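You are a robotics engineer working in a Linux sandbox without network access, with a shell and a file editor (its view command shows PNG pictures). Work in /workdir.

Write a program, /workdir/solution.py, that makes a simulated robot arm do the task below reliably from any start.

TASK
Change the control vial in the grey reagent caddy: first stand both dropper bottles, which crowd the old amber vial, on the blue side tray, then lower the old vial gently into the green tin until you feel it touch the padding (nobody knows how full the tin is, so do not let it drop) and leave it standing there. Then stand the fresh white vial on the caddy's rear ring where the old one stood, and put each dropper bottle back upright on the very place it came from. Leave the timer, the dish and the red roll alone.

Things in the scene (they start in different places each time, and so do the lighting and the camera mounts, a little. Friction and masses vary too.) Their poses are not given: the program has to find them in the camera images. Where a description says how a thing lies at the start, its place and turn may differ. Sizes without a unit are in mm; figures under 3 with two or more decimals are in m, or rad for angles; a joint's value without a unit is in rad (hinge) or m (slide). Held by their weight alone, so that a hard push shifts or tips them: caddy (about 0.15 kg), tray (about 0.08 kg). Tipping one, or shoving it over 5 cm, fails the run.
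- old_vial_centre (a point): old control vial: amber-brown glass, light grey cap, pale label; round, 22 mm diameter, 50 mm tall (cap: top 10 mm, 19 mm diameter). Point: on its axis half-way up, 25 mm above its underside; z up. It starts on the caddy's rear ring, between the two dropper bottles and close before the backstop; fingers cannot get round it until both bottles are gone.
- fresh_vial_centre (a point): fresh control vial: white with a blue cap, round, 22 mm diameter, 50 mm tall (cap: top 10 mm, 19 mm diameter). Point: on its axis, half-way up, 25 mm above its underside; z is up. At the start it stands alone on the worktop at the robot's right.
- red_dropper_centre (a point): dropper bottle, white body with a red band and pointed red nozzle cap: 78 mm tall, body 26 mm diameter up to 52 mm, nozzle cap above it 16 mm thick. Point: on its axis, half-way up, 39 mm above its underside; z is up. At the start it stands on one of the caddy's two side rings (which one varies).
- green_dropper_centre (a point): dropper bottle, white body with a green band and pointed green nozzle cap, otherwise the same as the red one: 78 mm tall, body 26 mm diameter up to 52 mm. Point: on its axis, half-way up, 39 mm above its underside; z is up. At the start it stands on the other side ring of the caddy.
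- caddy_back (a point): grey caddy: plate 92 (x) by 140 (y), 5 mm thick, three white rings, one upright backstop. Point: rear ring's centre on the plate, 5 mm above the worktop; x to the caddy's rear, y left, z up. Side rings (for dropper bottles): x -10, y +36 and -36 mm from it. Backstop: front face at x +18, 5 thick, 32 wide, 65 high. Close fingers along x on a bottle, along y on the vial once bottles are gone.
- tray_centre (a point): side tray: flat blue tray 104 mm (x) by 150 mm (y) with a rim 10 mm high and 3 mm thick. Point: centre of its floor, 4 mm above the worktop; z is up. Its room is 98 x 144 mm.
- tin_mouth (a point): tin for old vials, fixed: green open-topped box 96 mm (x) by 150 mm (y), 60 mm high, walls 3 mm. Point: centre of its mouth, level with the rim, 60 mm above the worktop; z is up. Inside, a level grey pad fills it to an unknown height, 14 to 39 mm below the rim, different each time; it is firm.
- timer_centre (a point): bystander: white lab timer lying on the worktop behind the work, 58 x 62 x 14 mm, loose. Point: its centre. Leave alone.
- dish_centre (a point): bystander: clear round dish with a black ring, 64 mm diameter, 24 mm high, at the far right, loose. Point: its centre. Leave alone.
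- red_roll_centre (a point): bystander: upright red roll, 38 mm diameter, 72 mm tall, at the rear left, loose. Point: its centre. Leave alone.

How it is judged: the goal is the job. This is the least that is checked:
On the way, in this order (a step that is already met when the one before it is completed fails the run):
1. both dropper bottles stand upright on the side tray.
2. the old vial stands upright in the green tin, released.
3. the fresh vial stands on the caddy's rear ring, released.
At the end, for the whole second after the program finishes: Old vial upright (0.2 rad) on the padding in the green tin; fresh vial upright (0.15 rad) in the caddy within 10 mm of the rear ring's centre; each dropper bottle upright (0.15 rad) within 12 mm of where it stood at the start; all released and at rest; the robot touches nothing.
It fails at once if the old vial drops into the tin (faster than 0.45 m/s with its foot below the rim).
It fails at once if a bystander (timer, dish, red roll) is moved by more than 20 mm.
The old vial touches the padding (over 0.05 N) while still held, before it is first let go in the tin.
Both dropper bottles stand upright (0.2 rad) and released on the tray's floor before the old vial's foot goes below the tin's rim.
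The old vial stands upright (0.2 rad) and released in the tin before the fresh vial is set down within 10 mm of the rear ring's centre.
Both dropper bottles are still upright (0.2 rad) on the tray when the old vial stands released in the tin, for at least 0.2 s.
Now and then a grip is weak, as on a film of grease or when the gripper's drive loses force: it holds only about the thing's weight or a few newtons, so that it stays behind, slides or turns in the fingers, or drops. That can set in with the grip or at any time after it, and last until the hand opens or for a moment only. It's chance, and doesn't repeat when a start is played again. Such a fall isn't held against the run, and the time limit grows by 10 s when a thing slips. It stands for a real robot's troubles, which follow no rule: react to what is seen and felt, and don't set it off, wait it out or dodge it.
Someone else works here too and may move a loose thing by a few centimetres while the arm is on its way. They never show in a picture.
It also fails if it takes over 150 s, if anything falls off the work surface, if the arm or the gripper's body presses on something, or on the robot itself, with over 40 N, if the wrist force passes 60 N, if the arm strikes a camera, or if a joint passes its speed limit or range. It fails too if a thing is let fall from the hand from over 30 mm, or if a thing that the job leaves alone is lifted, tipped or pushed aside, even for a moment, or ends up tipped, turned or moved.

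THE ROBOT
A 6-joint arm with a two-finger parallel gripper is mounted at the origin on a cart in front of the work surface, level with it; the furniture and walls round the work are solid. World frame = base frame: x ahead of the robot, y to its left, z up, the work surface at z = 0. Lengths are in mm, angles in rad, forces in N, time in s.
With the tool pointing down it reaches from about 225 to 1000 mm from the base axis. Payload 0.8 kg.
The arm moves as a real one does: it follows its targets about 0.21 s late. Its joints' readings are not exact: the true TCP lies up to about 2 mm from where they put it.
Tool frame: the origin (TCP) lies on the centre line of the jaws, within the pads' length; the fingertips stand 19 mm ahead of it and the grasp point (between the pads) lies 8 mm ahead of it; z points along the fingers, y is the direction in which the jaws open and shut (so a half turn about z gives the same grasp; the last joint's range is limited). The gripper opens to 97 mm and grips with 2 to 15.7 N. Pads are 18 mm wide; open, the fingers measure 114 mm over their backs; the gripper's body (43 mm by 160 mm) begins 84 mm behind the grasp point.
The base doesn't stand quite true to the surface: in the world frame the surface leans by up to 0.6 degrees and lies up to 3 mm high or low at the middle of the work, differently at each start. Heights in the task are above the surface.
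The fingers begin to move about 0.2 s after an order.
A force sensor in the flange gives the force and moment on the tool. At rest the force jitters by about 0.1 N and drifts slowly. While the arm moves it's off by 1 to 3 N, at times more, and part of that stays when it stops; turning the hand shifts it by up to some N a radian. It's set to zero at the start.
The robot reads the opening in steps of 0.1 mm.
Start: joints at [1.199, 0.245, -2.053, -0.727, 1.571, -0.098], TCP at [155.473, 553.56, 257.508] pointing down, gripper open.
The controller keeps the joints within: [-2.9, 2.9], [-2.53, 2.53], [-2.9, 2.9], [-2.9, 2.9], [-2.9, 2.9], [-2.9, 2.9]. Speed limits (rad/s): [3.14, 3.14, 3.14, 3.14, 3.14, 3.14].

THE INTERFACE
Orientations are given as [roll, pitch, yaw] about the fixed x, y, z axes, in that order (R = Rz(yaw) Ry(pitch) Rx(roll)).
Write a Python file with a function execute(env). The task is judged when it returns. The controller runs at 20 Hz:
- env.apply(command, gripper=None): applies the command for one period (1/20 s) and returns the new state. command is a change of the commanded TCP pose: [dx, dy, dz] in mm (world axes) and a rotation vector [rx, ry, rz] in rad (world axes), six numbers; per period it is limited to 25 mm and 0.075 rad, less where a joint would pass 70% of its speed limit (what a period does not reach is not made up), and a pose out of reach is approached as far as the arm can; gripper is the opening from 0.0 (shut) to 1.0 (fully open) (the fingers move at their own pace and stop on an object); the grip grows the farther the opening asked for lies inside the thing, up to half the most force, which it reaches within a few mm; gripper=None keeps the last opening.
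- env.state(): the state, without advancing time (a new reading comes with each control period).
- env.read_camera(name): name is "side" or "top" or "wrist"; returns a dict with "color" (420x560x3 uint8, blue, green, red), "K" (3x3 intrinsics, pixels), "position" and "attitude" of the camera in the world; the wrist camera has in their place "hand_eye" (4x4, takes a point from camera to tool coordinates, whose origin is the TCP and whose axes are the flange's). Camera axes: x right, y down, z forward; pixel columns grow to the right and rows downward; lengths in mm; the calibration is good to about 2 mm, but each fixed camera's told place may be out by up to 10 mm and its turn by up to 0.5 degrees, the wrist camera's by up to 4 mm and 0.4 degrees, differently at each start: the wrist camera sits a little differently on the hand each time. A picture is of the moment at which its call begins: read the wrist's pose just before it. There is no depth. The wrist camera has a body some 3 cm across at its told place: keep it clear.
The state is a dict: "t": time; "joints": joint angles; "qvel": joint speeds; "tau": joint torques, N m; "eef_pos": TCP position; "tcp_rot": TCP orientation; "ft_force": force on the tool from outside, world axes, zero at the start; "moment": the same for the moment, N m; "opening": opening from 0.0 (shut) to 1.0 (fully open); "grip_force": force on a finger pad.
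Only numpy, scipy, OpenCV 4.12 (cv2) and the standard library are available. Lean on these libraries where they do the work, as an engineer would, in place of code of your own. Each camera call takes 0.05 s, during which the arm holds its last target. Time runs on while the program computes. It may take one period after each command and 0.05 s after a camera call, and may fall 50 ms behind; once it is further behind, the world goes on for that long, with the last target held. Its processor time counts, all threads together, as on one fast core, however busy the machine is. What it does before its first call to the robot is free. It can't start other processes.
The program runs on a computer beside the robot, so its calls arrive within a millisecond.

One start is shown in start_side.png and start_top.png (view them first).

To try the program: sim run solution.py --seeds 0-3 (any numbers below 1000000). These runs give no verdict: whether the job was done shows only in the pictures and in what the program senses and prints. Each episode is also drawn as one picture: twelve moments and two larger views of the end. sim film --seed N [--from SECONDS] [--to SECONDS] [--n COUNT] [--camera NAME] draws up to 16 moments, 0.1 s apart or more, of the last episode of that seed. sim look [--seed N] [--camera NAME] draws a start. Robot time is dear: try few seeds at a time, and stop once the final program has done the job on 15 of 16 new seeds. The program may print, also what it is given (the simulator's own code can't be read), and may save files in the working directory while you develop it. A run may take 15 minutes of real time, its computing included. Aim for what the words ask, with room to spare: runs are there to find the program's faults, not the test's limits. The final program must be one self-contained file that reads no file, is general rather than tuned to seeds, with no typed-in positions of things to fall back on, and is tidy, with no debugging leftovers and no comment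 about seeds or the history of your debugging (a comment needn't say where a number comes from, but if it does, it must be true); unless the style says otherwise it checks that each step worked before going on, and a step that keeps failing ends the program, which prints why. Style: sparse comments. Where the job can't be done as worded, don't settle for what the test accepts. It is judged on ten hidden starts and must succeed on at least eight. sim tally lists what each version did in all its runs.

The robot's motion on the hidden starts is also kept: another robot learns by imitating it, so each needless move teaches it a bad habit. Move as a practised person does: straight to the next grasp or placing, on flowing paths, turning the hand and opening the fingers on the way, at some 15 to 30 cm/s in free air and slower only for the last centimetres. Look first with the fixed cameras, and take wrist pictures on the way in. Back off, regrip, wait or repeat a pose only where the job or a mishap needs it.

View /workdir/start_side.png

View /workdir/start_top.png

```bash
cd /workdir; ls -la; sim --help; sim run --help; sim look --help; sim film --help; nproc; python3 -V
```

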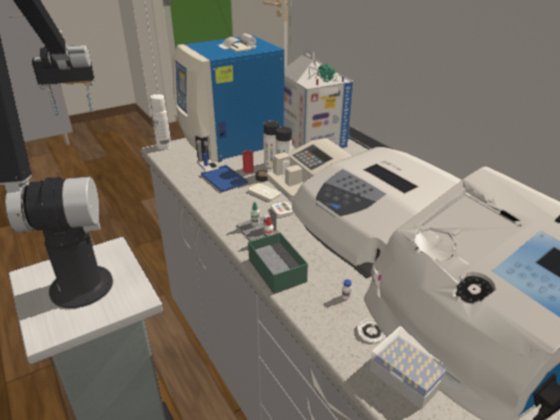

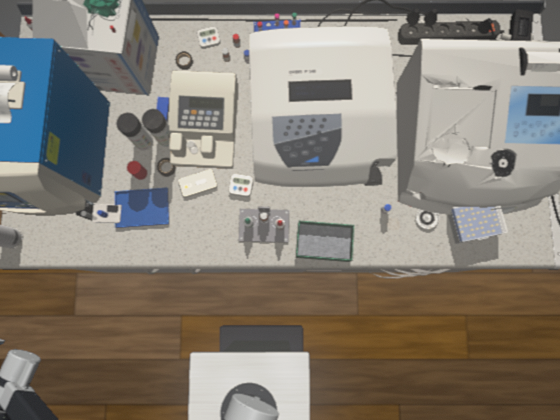

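```text
total 596
drwxr-xr-x  3 agent agent   4096 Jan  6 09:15 .
drwxr-xr-x 23 root  root    4096 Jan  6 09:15 ..
drwxr-xr-x  2 agent agent   4096 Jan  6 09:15 pics
-rw-r--r--  1 agent agent 294700 Jan  1  1970 start_side.png
-rw-r--r--  1 agent agent 299504 Jan  1  1970 start_top.png
usage: sim [-h] {run,look,film,tally} ...

positional arguments:
  {run,look,film,tally}

options:
  -h, --help            show this help message and exit
usage: sim run [-h] [--seeds SEEDS] [--film] program

positional arguments:
  program

options:
  -h, --help     show this help message and exit
  --seeds SEEDS
  --film
usage: sim look [-h] [--seed SEED] [--camera CAMERA]

options:
  -h, --help       show this help message and exit
  --seed SEED
  --camera CAMERA
usage: sim film [-h] [--seed SEED] [--from START] [--to STOP] [--n N]
                [--camera CAMERA]

options:
  -h, --help       show this help message and exit
  --seed SEED
  --from START
  --to STOP
  --n N
  --camera CAMERA
4
Python 3.13.15
```

```bash
cd /workdir; mkdir -p d; cat > cap.py <<'E'
import numpy as np, pickle, time, os
def execute(env):
    s=env.state(); print(s)
    out={'s':s}
    for n in ['side','top','wrist']:
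        c=env.read_camera(n); out[n]=c
        print(n,{k:v for k,v in c.items() if k!='color'})
    pickle.dump(out,open('/workdir/d/c%d.pkl'%int(time.time()*1000),'wb'))
E
time sim run cap.py --seeds 0-7; ls d pics; sim tally
```

```text
seed 0: ran (1.45 s)
  peaks (forces smoothed over 0.04 s; joint_speed as a share of its limit): {'wrist_N': 0.01, 'joint_speed': 0.0}
  printed:
    {'t': 0.0, 'joints': array([ 1.19859672,  0.24579777, -2.05321652, -0.72615628,  1.57080058,
           -0.09841052]), 'qvel': array([ 5.59778541e-04, -8.22361313e-05, -1.04581041e-03, -3.29288814e-05,
           -7.51238798e-04,  8.16878646e-05]), 'tau': array([-9.58827303e-03, -1.85835372e+01,  7.95489215e+00, -1.49562618e+00,
           -1.75664015e-03,  3.03637968e-03]), 'eef_pos': array([155.30440971, 553.12254767, 256.73246068]), 'tcp_rot': array([-3.14138586e+00,  2.05129116e-03,  1.29700745e+00]), 'ft_force': array([0., 0., 0.]), 'moment': array([-8.50271696e-05, -1.19635944e-03,  7.23690267e-04]), 'grip_force': 0.0, 'opening': 0.9995443247721624}
    side {'K': array([[471.48405402,   0.        , 278.16585144],
           [  0.        , 471.48405402, 211.02705739],
           [  0.        ,   0.        ,   1.        ]]), 'position': array([  -48.39653156, -1019.31064945,   795.92232426]), 'attitude': array([-2.15893622,  0.02657287, -0.57255337])}
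    top {'K': array([[491.98206273,   0.        , 278.02939401],
           [  0.        , 491.98206273, 206.48016581],
           [  0.        ,   0.        ,   1.        ]]), 'position': array([ 323.44044696,  -70.77339431, 1367.84814485]), 'attitude': array([-2.97000024,  0.00359805, -1.57103893])}
    wrist {'K': array([[293.06827678,   0.        , 280.2617302 ],
           [  0.        , 293.06827678, 207.19169407],
           [  0.        ,   0.        ,   1.        ]]), 'hand_eye': array([[-1.06407998e-03, -9.57980173e-01, -2.86832453e-01,
             7.72416257e+01],
           [ 9.99998433e-01, -6.13594975e-04, -1.66043446e-03,
             1.23029398e+01],
           [ 1.41466434e-03, -2.86833771e-01,  9.57979325e-01,
            -1.35122324e+02],
           [ 0.00000000e+00,  0.00000000e+00,  0.00000000e+00,
             1.00000000e+00]])}
seed 1: ran (1.45 s)
  peaks (forces smoothed over 0.04 s; joint_speed as a share of its limit): {'wrist_N': 0.01, 'joint_speed': 0.0}
  printed:
    {'t': 0.0, 'joints': array([ 1.1986084 ,  0.24579691, -2.05320201, -0.72615962,  1.5708065 ,
           -0.09839793]), 'qvel': array([-0.00021837,  0.00015032, -0.00076242, -0.00043179,  0.00080748,
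            0.00064304]), 'tau': array([-1.12101591e-01, -1.36121756e+01,  1.00779529e+01, -1.49924473e+00,
            3.23273206e-03,  7.09638637e-03]), 'eef_pos': array([155.29956716, 553.13164247, 256.74000679]), 'tcp_rot': array([-3.14138183e+00,  2.03209445e-03,  1.29700654e+00]), 'ft_force': array([0., 0., 0.]), 'moment': array([0.01386649, 0.00924379, 0.00522504]), 'grip_force': 0.0, 'opening': 0.9995443247721624}
    side {'K': array([[471.48405402,   0.        , 278.16585144],
           [  0.        , 471.48405402, 211.02705739],
           [  0.        ,   0.        ,   1.        ]]), 'position': array([  -24.00803671, -1009.83847277,   827.076744  ]), 'attitude': array([-2.20301986,  0.0163261 , -0.56111562])}
    top {'K': array([[491.98206273,   0.        , 278.02939401],
           [  0.        , 491.98206273, 206.48016581],
           [  0.        ,   0.        ,   1.        ]]), 'position': array([ 329.27812246,  -71.5972707 , 1359.01928155]), 'attitude': array([-3.00224272e+00, -1.96264746e-03, -1.58975170e+00])}
    wrist {'K': array([[293.06827678,   0.        , 280.2617302 ],
           [  0.        , 293.06827678, 207.19169407],
           [  0.        ,   0.        ,   1.        ]]), 'hand_eye': array([[-1.06407998e-03, -9.57980173e-01, -2.86832453e-01,
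             7.72410428e+01],
           [ 9.99998433e-01, -6.13594975e-04, -1.66043446e-03,
             1.23083762e+01],
           [ 1.41466434e-03, -2.86833771e-01,  9.57979325e-01,
            -1.35121713e+02],
           [ 0.00000000e+00,  0.00000000e+00,  0.00000000e+00,
             1.00000000e+00]])}
seed 2: ran (1.45 s)
  peaks (forces smoothed over 0.04 s; joint_speed as a share of its limit): {'wrist_N': 0.01, 'joint_speed': 0.0}
  printed:
    {'t': 0.0, 'joints': array([ 1.1986069 ,  0.2458037 , -2.05319267, -0.726155  ,  1.57079597,
           -0.09839388]), 'qvel': array([-0.00036724, -0.00052155,  0.00066375, -0.00056461,  0.00015546,
           -0.00091936]), 'tau': array([ 1.32116228e-02, -1.37888573e+01,  9.98797664e+00, -1.49547428e+00,
           -5.35565787e-04, -5.42608018e-03]), 'eef_pos': array([155.30356632, 553.1339629 , 256.73966999]), 'tcp_rot': array([-3.14139212e+00,  2.03518325e-03,  1.29700099e+00]), 'ft_force': array([0., 0., 0.]), 'moment': array([-0.00021287,  0.0020145 ,  0.00151912]), 'grip_force': 0.0, 'opening': 0.9995443247721624}
    side {'K': array([[471.48405402,   0.        , 278.16585144],
           [  0.        , 471.48405402, 211.02705739],
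           [  0.        ,   0.        ,   1.        ]]), 'position': array([  -26.08614215, -1018.52424192,   809.755037  ]), 'attitude': array([-2.14662551,  0.01728263, -0.55389834])}
    top {'K': array([[491.98206273,   0.        , 278.02939401],
           [  0.        , 491.98206273, 206.48016581],
           [  0.        ,   0.        ,   1.        ]]), 'position': array([ 305.36544294,  -91.42402557, 1389.69942106]), 'attitude': array([-2.97092293,  0.01575684, -1.60047652])}
    wrist {'K': array([[293.06827678,   0.        , 280.2617302 ],
           [  0.        , 293.06827678, 207.19169407],
           [  0.        ,   0.        ,   1.        ]]), 'hand_eye': array([[-1.06407998e-03, -9.57980173e-01, -2.86832453e-01,
             7.72438685e+01],
           [ 9.99998433e-01, -6.13594975e-04, -1.66043446e-03,
             1.23204293e+01],
           [ 1.41466434e-03, -2.86833771e-01,  9.57979325e-01,
            -1.35123610e+02],
           [ 0.00000000e+00,  0.00000000e+00,  0.00000000e+00,
             1.00000000e+00]])}
seed 3: ran (1.45 s)
  peaks (forces smoothed over 0.04 s; joint_speed as a share of its limit): {'wrist_N': 0.01, 'joint_speed': 0.0}
  printed:
    {'t': 0.0, 'joints': array([ 1.19859399,  0.2458021 , -2.05319852, -0.72615639,  1.57079997,
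           -0.09840025]), 'qvel': array([-1.33455572e-04,  5.40111583e-04, -2.10380021e-04,  1.69366862e-03,
            5.44585418e-05, -5.80708068e-04]), 'tau': array([ 1.29512252e-01, -1.86346177e+01,  9.99415557e+00, -1.48666500e+00,
            8.61898564e-03, -1.10534919e-03]), 'eef_pos': array([155.30909145, 553.12993562, 256.73814524]), 'tcp_rot': array([-3.14138784e+00,  2.03763572e-03,  1.29699445e+00]), 'ft_force': array([0., 0., 0.]), 'moment': array([-0.01091631,  0.0017098 ,  0.00832178]), 'grip_force': 0.0, 'opening': 0.9995443247721624}
    side {'K': array([[471.48405402,   0.        , 278.16585144],
           [  0.        , 471.48405402, 211.02705739],
           [  0.        ,   0.        ,   1.        ]]), 'position': array([  -57.04281411, -1015.87970501,   804.32831503]), 'attitude': array([-2.16499709, -0.0354036 , -0.54362193])}
    top {'K': array([[491.98206273,   0.        , 278.02939401],
           [  0.        , 491.98206273, 206.48016581],
           [  0.        ,   0.        ,   1.        ]]), 'position': array([ 308.87176242,  -85.93587409, 1380.25603025]), 'attitude': array([-2.9770414 ,  0.00540413, -1.58296901])}
    wrist {'K': array([[293.06827678,   0.        , 280.2617302 ],
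           [  0.        , 293.06827678, 207.19169407],
           [  0.        ,   0.        ,   1.        ]]), 'hand_eye': array([[-1.06407998e-03, -9.57980173e-01, -2.86832453e-01,
             7.72408999e+01],
           [ 9.99998433e-01, -6.13594975e-04, -1.66043446e-03,
             1.23083271e+01],
           [ 1.41466434e-03, -2.86833771e-01,  9.57979325e-01,
            -1.35121599e+02],
           [ 0.00000000e+00,  0.00000000e+00,  0.00000000e+00,
             1.00000000e+00]])}
seed 4: ran (1.45 s)
  peaks (forces smoothed over 0.04 s; joint_speed as a share of its limit): {'wrist_N': 0.02, 'joint_speed': 0.0}
  printed:
    {'t': 0.0, 'joints': array([ 1.19860731,  0.245797  , -2.05323862, -0.7261545 ,  1.57080545,
           -0.09840043]), 'qvel': array([ 3.76571585e-05,  2.79779478e-04,  2.40889945e-04, -7.74740178e-04,
           -9.48709248e-04,  8.84183060e-05]), 'tau': array([-7.65390907e-02, -1.84197595e+01,  8.01832955e+00, -1.49606943e+00,
           -9.41231402e-03, -4.13731093e-03]), 'eef_pos': array([155.29381443, 553.11464106, 256.72263939]), 'tcp_rot': array([-3.14137876e+00,  2.07381591e-03,  1.29700796e+00]), 'ft_force': array([0., 0., 0.]), 'moment': array([ 0.00193647, -0.00362184,  0.01694844]), 'grip_force': 0.0, 'opening': 0.9995443247721624}
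    side {'K': array([[471.48405402,   0.        , 278.16585144],
           [  0.        , 471.48405402, 211.02705739],
           [  0.        ,   0.        ,   1.        ]]), 'position': array([  -37.14345318, -1008.93759094,   830.70906588]), 'attitude': array([-2.17707402, -0.01066851, -0.55862842])}
    top {'K': array([[491.98206273,   0.        , 278.02939401],
           [  0.        , 491.98206273, 206.48016581],
           [  0.        ,   0.        ,   1.        ]]), 'position': array([ 328.99581426,  -72.32633155, 1356.4571193 ]), 'attitude': array([-2.97357874, -0.00489135, -1.60596437])}
    wrist {'K': array([[293.06827678,   0.        , 280.2617302 ],
           [  0.        , 293.06827678, 207.19169407],
           [  0.        ,   0.        ,   1.        ]]), 'hand_eye': array([[-1.06407998e-03, -9.57980173e-01, -2.86832453e-01,
             7.72405853e+01],
           [ 9.99998433e-01, -6.13594975e-04, -1.66043446e-03,
             1.23065690e+01],
           [ 1.41466434e-03, -2.86833771e-01,  9.57979325e-01,
            -1.35121391e+02],
           [ 0.00000000e+00,  0.00000000e+00,  0.00000000e+00,
             1.00000000e+00]])}
seed 5: ran (1.45 s)
  peaks (forces smoothed over 0.04 s; joint_speed as a share of its limit): {'wrist_N': 0.02, 'joint_speed': 0.0}
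  printed:
    {'t': 0.0, 'joints': array([ 1.19860431,  0.24579898, -2.05321907, -0.72616504,  1.57080537,
           -0.09840653]), 'qvel': array([ 2.41303338e-05,  8.80668647e-04, -2.84385401e-04, -1.51512173e-03,
            2.49577518e-04, -1.79839517e-04]), 'tau': array([-1.61137583e-02, -1.38218798e+01,  7.92551781e+00, -1.48734195e+00,
           -1.07782028e-02,  3.53808331e-03]), 'eef_pos': array([155.2995352 , 553.12453961, 256.73190139]), 'tcp_rot': array([-3.14138158e+00,  2.04584692e-03,  1.29701105e+00]), 'ft_force': array([0., 0., 0.]), 'moment': array([-0.01631103, -0.00573677, -0.00139156]), 'grip_force': 0.0, 'opening': 0.9995443247721624}
    side {'K': array([[471.48405402,   0.        , 278.16585144],
           [  0.        , 471.48405402, 211.02705739],
           [  0.        ,   0.        ,   1.        ]]), 'position': array([  -21.93616169, -1027.7981995 ,   801.25716509]), 'attitude': array([-2.15467184,  0.02274651, -0.53079355])}
    top {'K': array([[491.98206273,   0.        , 278.02939401],
           [  0.        , 491.98206273, 206.48016581],
           [  0.        ,   0.        ,   1.        ]]), 'position': array([ 296.97627222,  -87.13930386, 1382.60885895]), 'attitude': array([-2.96189026,  0.00782593, -1.59313894])}
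    wrist {'K': array([[293.06827678,   0.        , 280.2617302 ],
           [  0.        , 293.06827678, 207.19169407],
           [  0.        ,   0.        ,   1.        ]]), 'hand_eye': array([[-1.06407998e-03, -9.57980173e-01, -2.86832453e-01,
             7.72439863e+01],
           [ 9.99998433e-01, -6.13594975e-04, -1.66043446e-03,
             1.23171551e+01],
           [ 1.41466434e-03, -2.86833771e-01,  9.57979325e-01,
            -1.35123820e+02],
           [ 0.00000000e+00,  0.00000000e+00,  0.00000000e+00,
             1.00000000e+00]])}
seed 6: ran (1.45 s)
  peaks (forces smoothed over 0.04 s; joint_speed as a share of its limit): {'wrist_N': 0.02, 'joint_speed': 0.0}
  printed:
    {'t': 0.0, 'joints': array([ 1.1986025 ,  0.24579275, -2.05319972, -0.72615755,  1.57079951,
           -0.09839458]), 'qvel': array([-5.10418252e-04,  8.25053825e-04,  2.06589871e-04, -1.29179396e-03,
           -4.11567106e-05,  3.55881150e-04]), 'tau': array([-1.03095170e-01, -1.84798368e+01,  1.00504978e+01, -1.48869568e+00,
            3.19681156e-03,  3.40735134e-03]), 'eef_pos': array([155.30430798, 553.13081822, 256.74311937]), 'tcp_rot': array([-3.14138923e+00,  2.02841377e-03,  1.29699729e+00]), 'ft_force': array([0., 0., 0.]), 'moment': array([ 0.00201746, -0.0109156 ,  0.00752671]), 'grip_force': 0.0, 'opening': 0.9995443247721624}
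    side {'K': array([[471.48405402,   0.        , 278.16585144],
           [  0.        , 471.48405402, 211.02705739],
           [  0.        ,   0.        ,   1.        ]]), 'position': array([  -41.41795528, -1017.61411578,   830.63691068]), 'attitude': array([-2.16912928e+00, -4.41642524e-04, -5.46071969e-01])}
    top {'K': array([[491.98206273,   0.        , 278.02939401],
           [  0.        , 491.98206273, 206.48016581],
           [  0.        ,   0.        ,   1.        ]]), 'position': array([ 312.63317346,  -95.39665   , 1391.20439888]), 'attitude': array([-2.98333300e+00,  8.12237393e-04, -1.54559420e+00])}
    wrist {'K': array([[293.06827678,   0.        , 280.2617302 ],
           [  0.        , 293.06827678, 207.19169407],
           [  0.        ,   0.        ,   1.        ]]), 'hand_eye': array([[-1.06407998e-03, -9.57980173e-01, -2.86832453e-01,
             7.72404931e+01],
           [ 9.99998433e-01, -6.13594975e-04, -1.66043446e-03,
             1.23078255e+01],
           [ 1.41466434e-03, -2.86833771e-01,  9.57979325e-01,
            -1.35121283e+02],
           [ 0.00000000e+00,  0.00000000e+00,  0.00000000e+00,
             1.00000000e+00]])}
seed 7: ran (1.45 s)
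  peaks (forces smoothed over 0.04 s; joint_speed as a share of its limit): {'wrist_N': 0.02, 'joint_speed': 0.0}
  printed:
    {'t': 0.0, 'joints': array([ 1.19859424,  0.24580504, -2.05321843, -0.72616705,  1.57080045,
           -0.09840527]), 'qvel': array([-3.53573776e-04,  3.22329107e-06,  6.20410608e-04, -5.64836467e-04,
            4.45756822e-04, -7.13723533e-04]), 'tau': array([ 5.19267707e-02, -1.38208794e+01,  7.91902740e+00, -1.47577131e+00,
           -4.99634148e-03, -1.05396526e-02]), 'eef_pos': array([155.30626358, 553.12333336, 256.72902719]), 'tcp_rot': array([-3.14138616e+00,  2.04971825e-03,  1.29699972e+00]), 'ft_force': array([0., 0., 0.]), 'moment': array([ 0.01286321, -0.00448357, -0.01187665]), 'grip_force': 0.0, 'opening': 0.9995443247721624}
    side {'K': array([[471.48405402,   0.        , 278.16585144],
           [  0.        , 471.48405402, 211.02705739],
           [  0.        ,   0.        ,   1.        ]]), 'position': array([  -51.42016374, -1038.07582472,   785.97499414]), 'attitude': array([-2.13801342, -0.0175591 , -0.53195723])}
    top {'K': array([[491.98206273,   0.        , 278.02939401],
           [  0.        , 491.98206273, 206.48016581],
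           [  0.        ,   0.        ,   1.        ]]), 'position': array([ 311.99498297,  -76.53615153, 1355.60751416]), 'attitude': array([-2.97796244, -0.01684101, -1.58474591])}
    wrist {'K': array([[293.06827678,   0.        , 280.2617302 ],
           [  0.        , 293.06827678, 207.19169407],
           [  0.        ,   0.        ,   1.        ]]), 'hand_eye': array([[-1.06407998e-03, -9.57980173e-01, -2.86832453e-01,
             7.72376733e+01],
           [ 9.99998433e-01, -6.13594975e-04, -1.66043446e-03,
             1.23098392e+01],
           [ 1.41466434e-03, -2.86833771e-01,  9.57979325e-01,
            -1.35118939e+02],
           [ 0.00000000e+00,  0.00000000e+00,  0.00000000e+00,
             1.00000000e+00]])}
8 run
d:
c1799227349397.pkl
c1799227349421.pkl
c1799227349504.pkl
c1799227349555.pkl
c1799227354075.pkl
c1799227354147.pkl
c1799227354308.pkl
c1799227354468.pkl

pics:
version 1, cap.py: 8 runs, on seeds 0-7; peak wrist force 0 N, highest fall 0 mm, largest shift of a thing to be left alone 0 mm
The program as it stands hasn't run.

real	0m11.034s
user	0m0.022s
sys	0m0.007s
```

```bash
cd /workdir; cat > v.py <<'E'
import pickle,glob,cv2,numpy as np
from scipy.spatial.transform import Rotation as Ro
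fs=sorted(glob.glob('d/c*.pkl'))
def ortho(c,z=0,s=1.0):
    R=Ro.from_euler('xyz',c['attitude']).as_matrix()
    xs=np.arange(750,380,-1/s); ys=np.arange(500,-560,-1/s)
    X,Y=np.meshgrid(xs,ys,indexing='ij')
    P=(np.stack([X,Y,X*0+z],-1)-c['position'])@R
    u=P@c['K'].T; u=(u[...,:2]/u[...,2:]).astype('f4')
    return cv2.remap(c['color'],u[...,0],u[...,1],cv2.INTER_CUBIC)
D=[pickle.load(open(f,'rb')) for f in fs]
im=[ortho(d['top']) for d in D]
cv2.imwrite('pics/o.png',np.hstack([np.vstack(im[:4]),np.vstack(im[4:])]))
cv2.imwrite('pics/s.png',np.vstack([np.hstack([cv2.resize(d['side']['color'][130:350,170:420],None,fx=3,fy=3,interpolation=cv2.INTER_CUBIC) for d in D[i:i+2]]) for i in (0,2)]))
cv2.imwrite('pics/w.png',D[0]['wrist']['color'])
E
python3 v.py
```

View /workdir/pics/o.png

View /workdir/pics/s.png

View /workdir/pics/w.png

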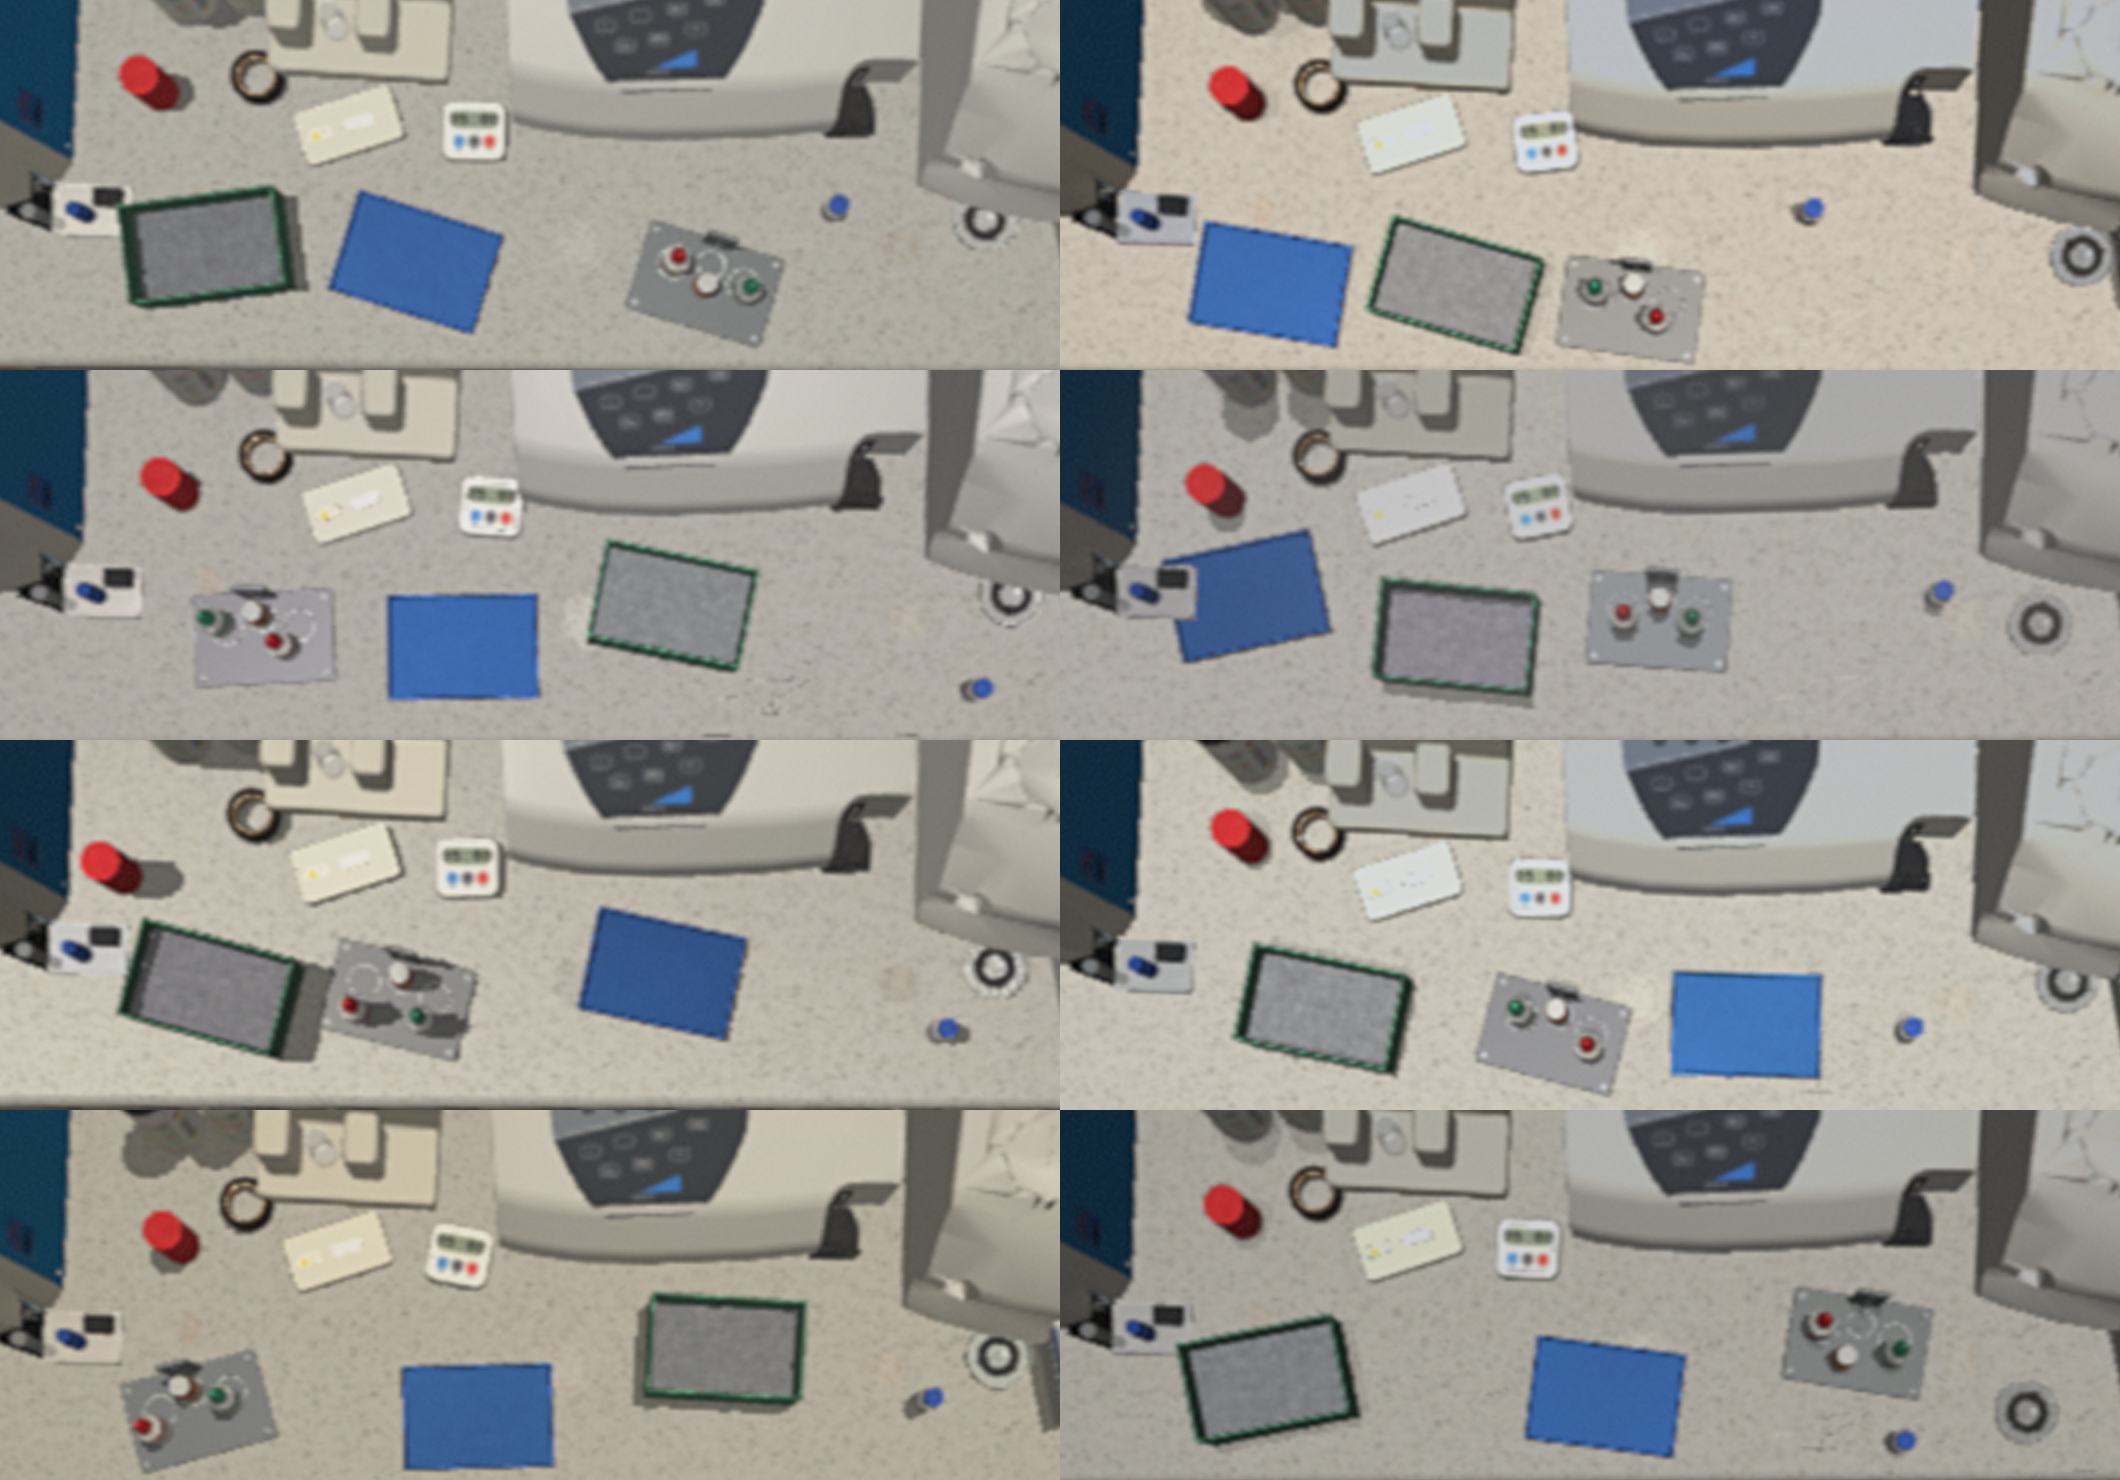

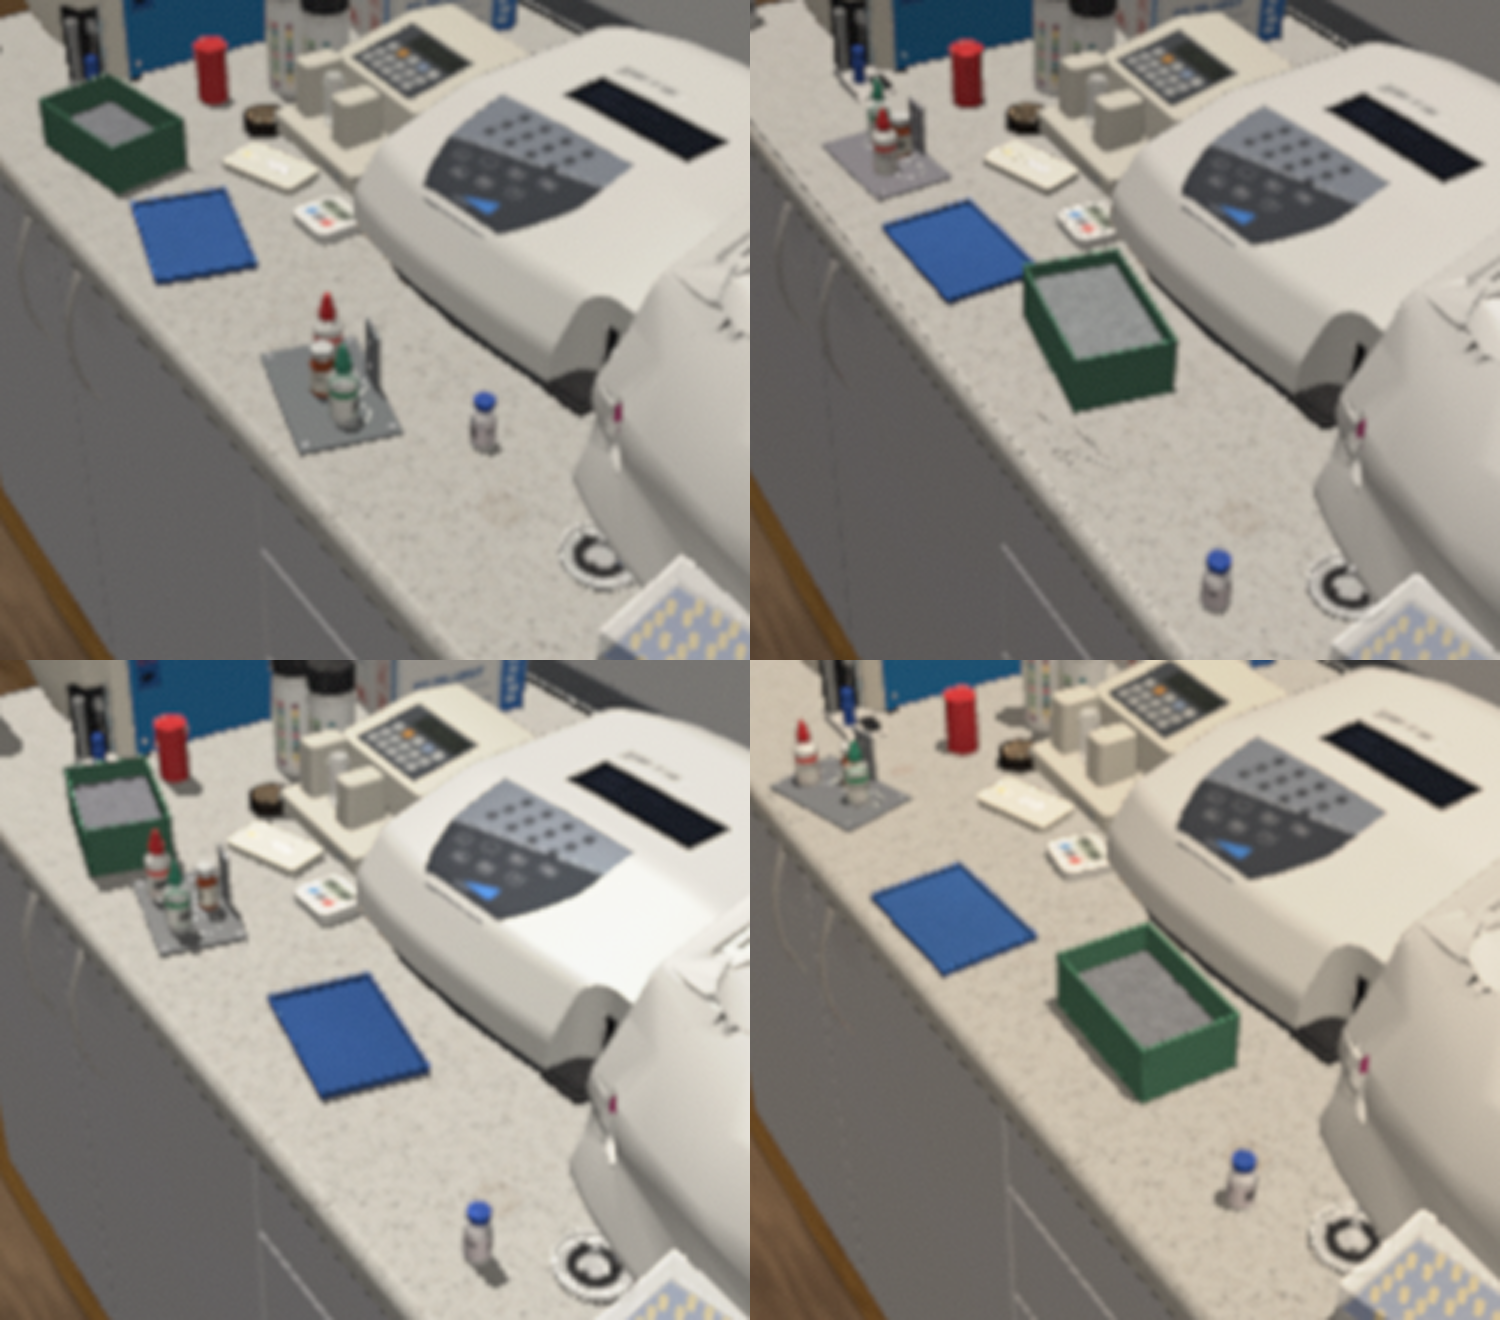

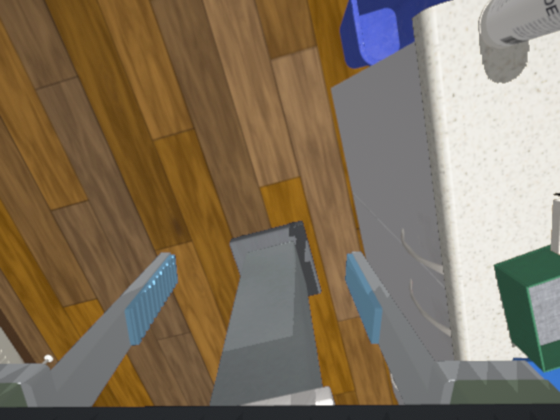

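```bash
cd /workdir; cat > survey.py <<'E'
import numpy as np, pickle, time
from scipy.spatial.transform import Rotation as Ro
def execute(env):
    s=env.state(); L=[]; I=[]
    out={'s':s}
    for n in ['side','top']: out[n]=env.read_camera(n)
    p=np.array(s['eef_pos']); R=Ro.from_euler('xyz',s['tcp_rot'])
    def go(q,yaw,T,g=None,every=6):
        nonlocal p,R
        n=int(T*20); p0=p.copy(); R0=R; rv=(Ro.from_euler('xyz',[np.pi,0,yaw])*R0.inv()).as_rotvec()
        for i in range(1,n+1):
            u=i/n; u=u*u*(3-2*u)
            pn=p0+(np.array(q)-p0)*u; Rn=Ro.from_rotvec(rv*u)*R0
            st=env.apply(np.r_[pn-p,(Rn*R.inv()).as_rotvec()],g); p,R=pn,Rn
            L.append((st,p.copy(),g))
            if every and i%every==0:
                st=env.state(); I.append((st,env.read_camera('wrist')))
    go([440,240,170],np.pi/2,2.5,1.0,10)
    go([440,240,170],np.pi/2,.6,0.5,12)
    go([460,-300,130],np.pi/2,3,.5,8)
    go([460,-300,130],0,1.6,.25,16)
    go([470,240,125],0,3,.5,8)
    go([470,240,125],0,1.2,0.0,24)
    go([470,240,125],0,1.2,1.0,24)
    out['L']=L; out['I']=I
    pickle.dump(out,open('/workdir/d/s%d.pkl'%int(time.time()*1000),'wb'))
E
time sim run survey.py --seeds 8-10; ls d pics
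```

```text
seed 8: ran (15.7 s)
  peaks (forces smoothed over 0.04 s; joint_speed as a share of its limit): {'wrist_N': 0.5, 'joint_speed': 0.44}; upsets: ['tray was moved 16 mm at 2.9 s']
seed 9: ran (15.7 s)
  peaks (forces smoothed over 0.04 s; joint_speed as a share of its limit): {'wrist_N': 0.5, 'joint_speed': 0.44}; upsets: ['tray was moved 22 mm at 4.3 s']
seed 10: ran (15.7 s)
  peaks (forces smoothed over 0.04 s; joint_speed as a share of its limit): {'wrist_N': 0.5, 'joint_speed': 0.44}
seed 8 drawn, picture: /workdir/pics/film_11_8.png
seed 9 drawn, picture: /workdir/pics/film_11_9.png
seed 10 drawn, picture: /workdir/pics/film_11_10.png
3 run
d:
c1799227349397.pkl
c1799227349421.pkl
c1799227349504.pkl
c1799227349555.pkl
c1799227354075.pkl
c1799227354147.pkl
c1799227354308.pkl
c1799227354468.pkl
s1799227424756.pkl
s1799227435668.pkl
s1799227436093.pkl

pics:
film_11_10.png
film_11_8.png
film_11_9.png
o.png
s.png
w.png

real	0m32.764s
user	0m0.028s
sys	0m0.004s
```

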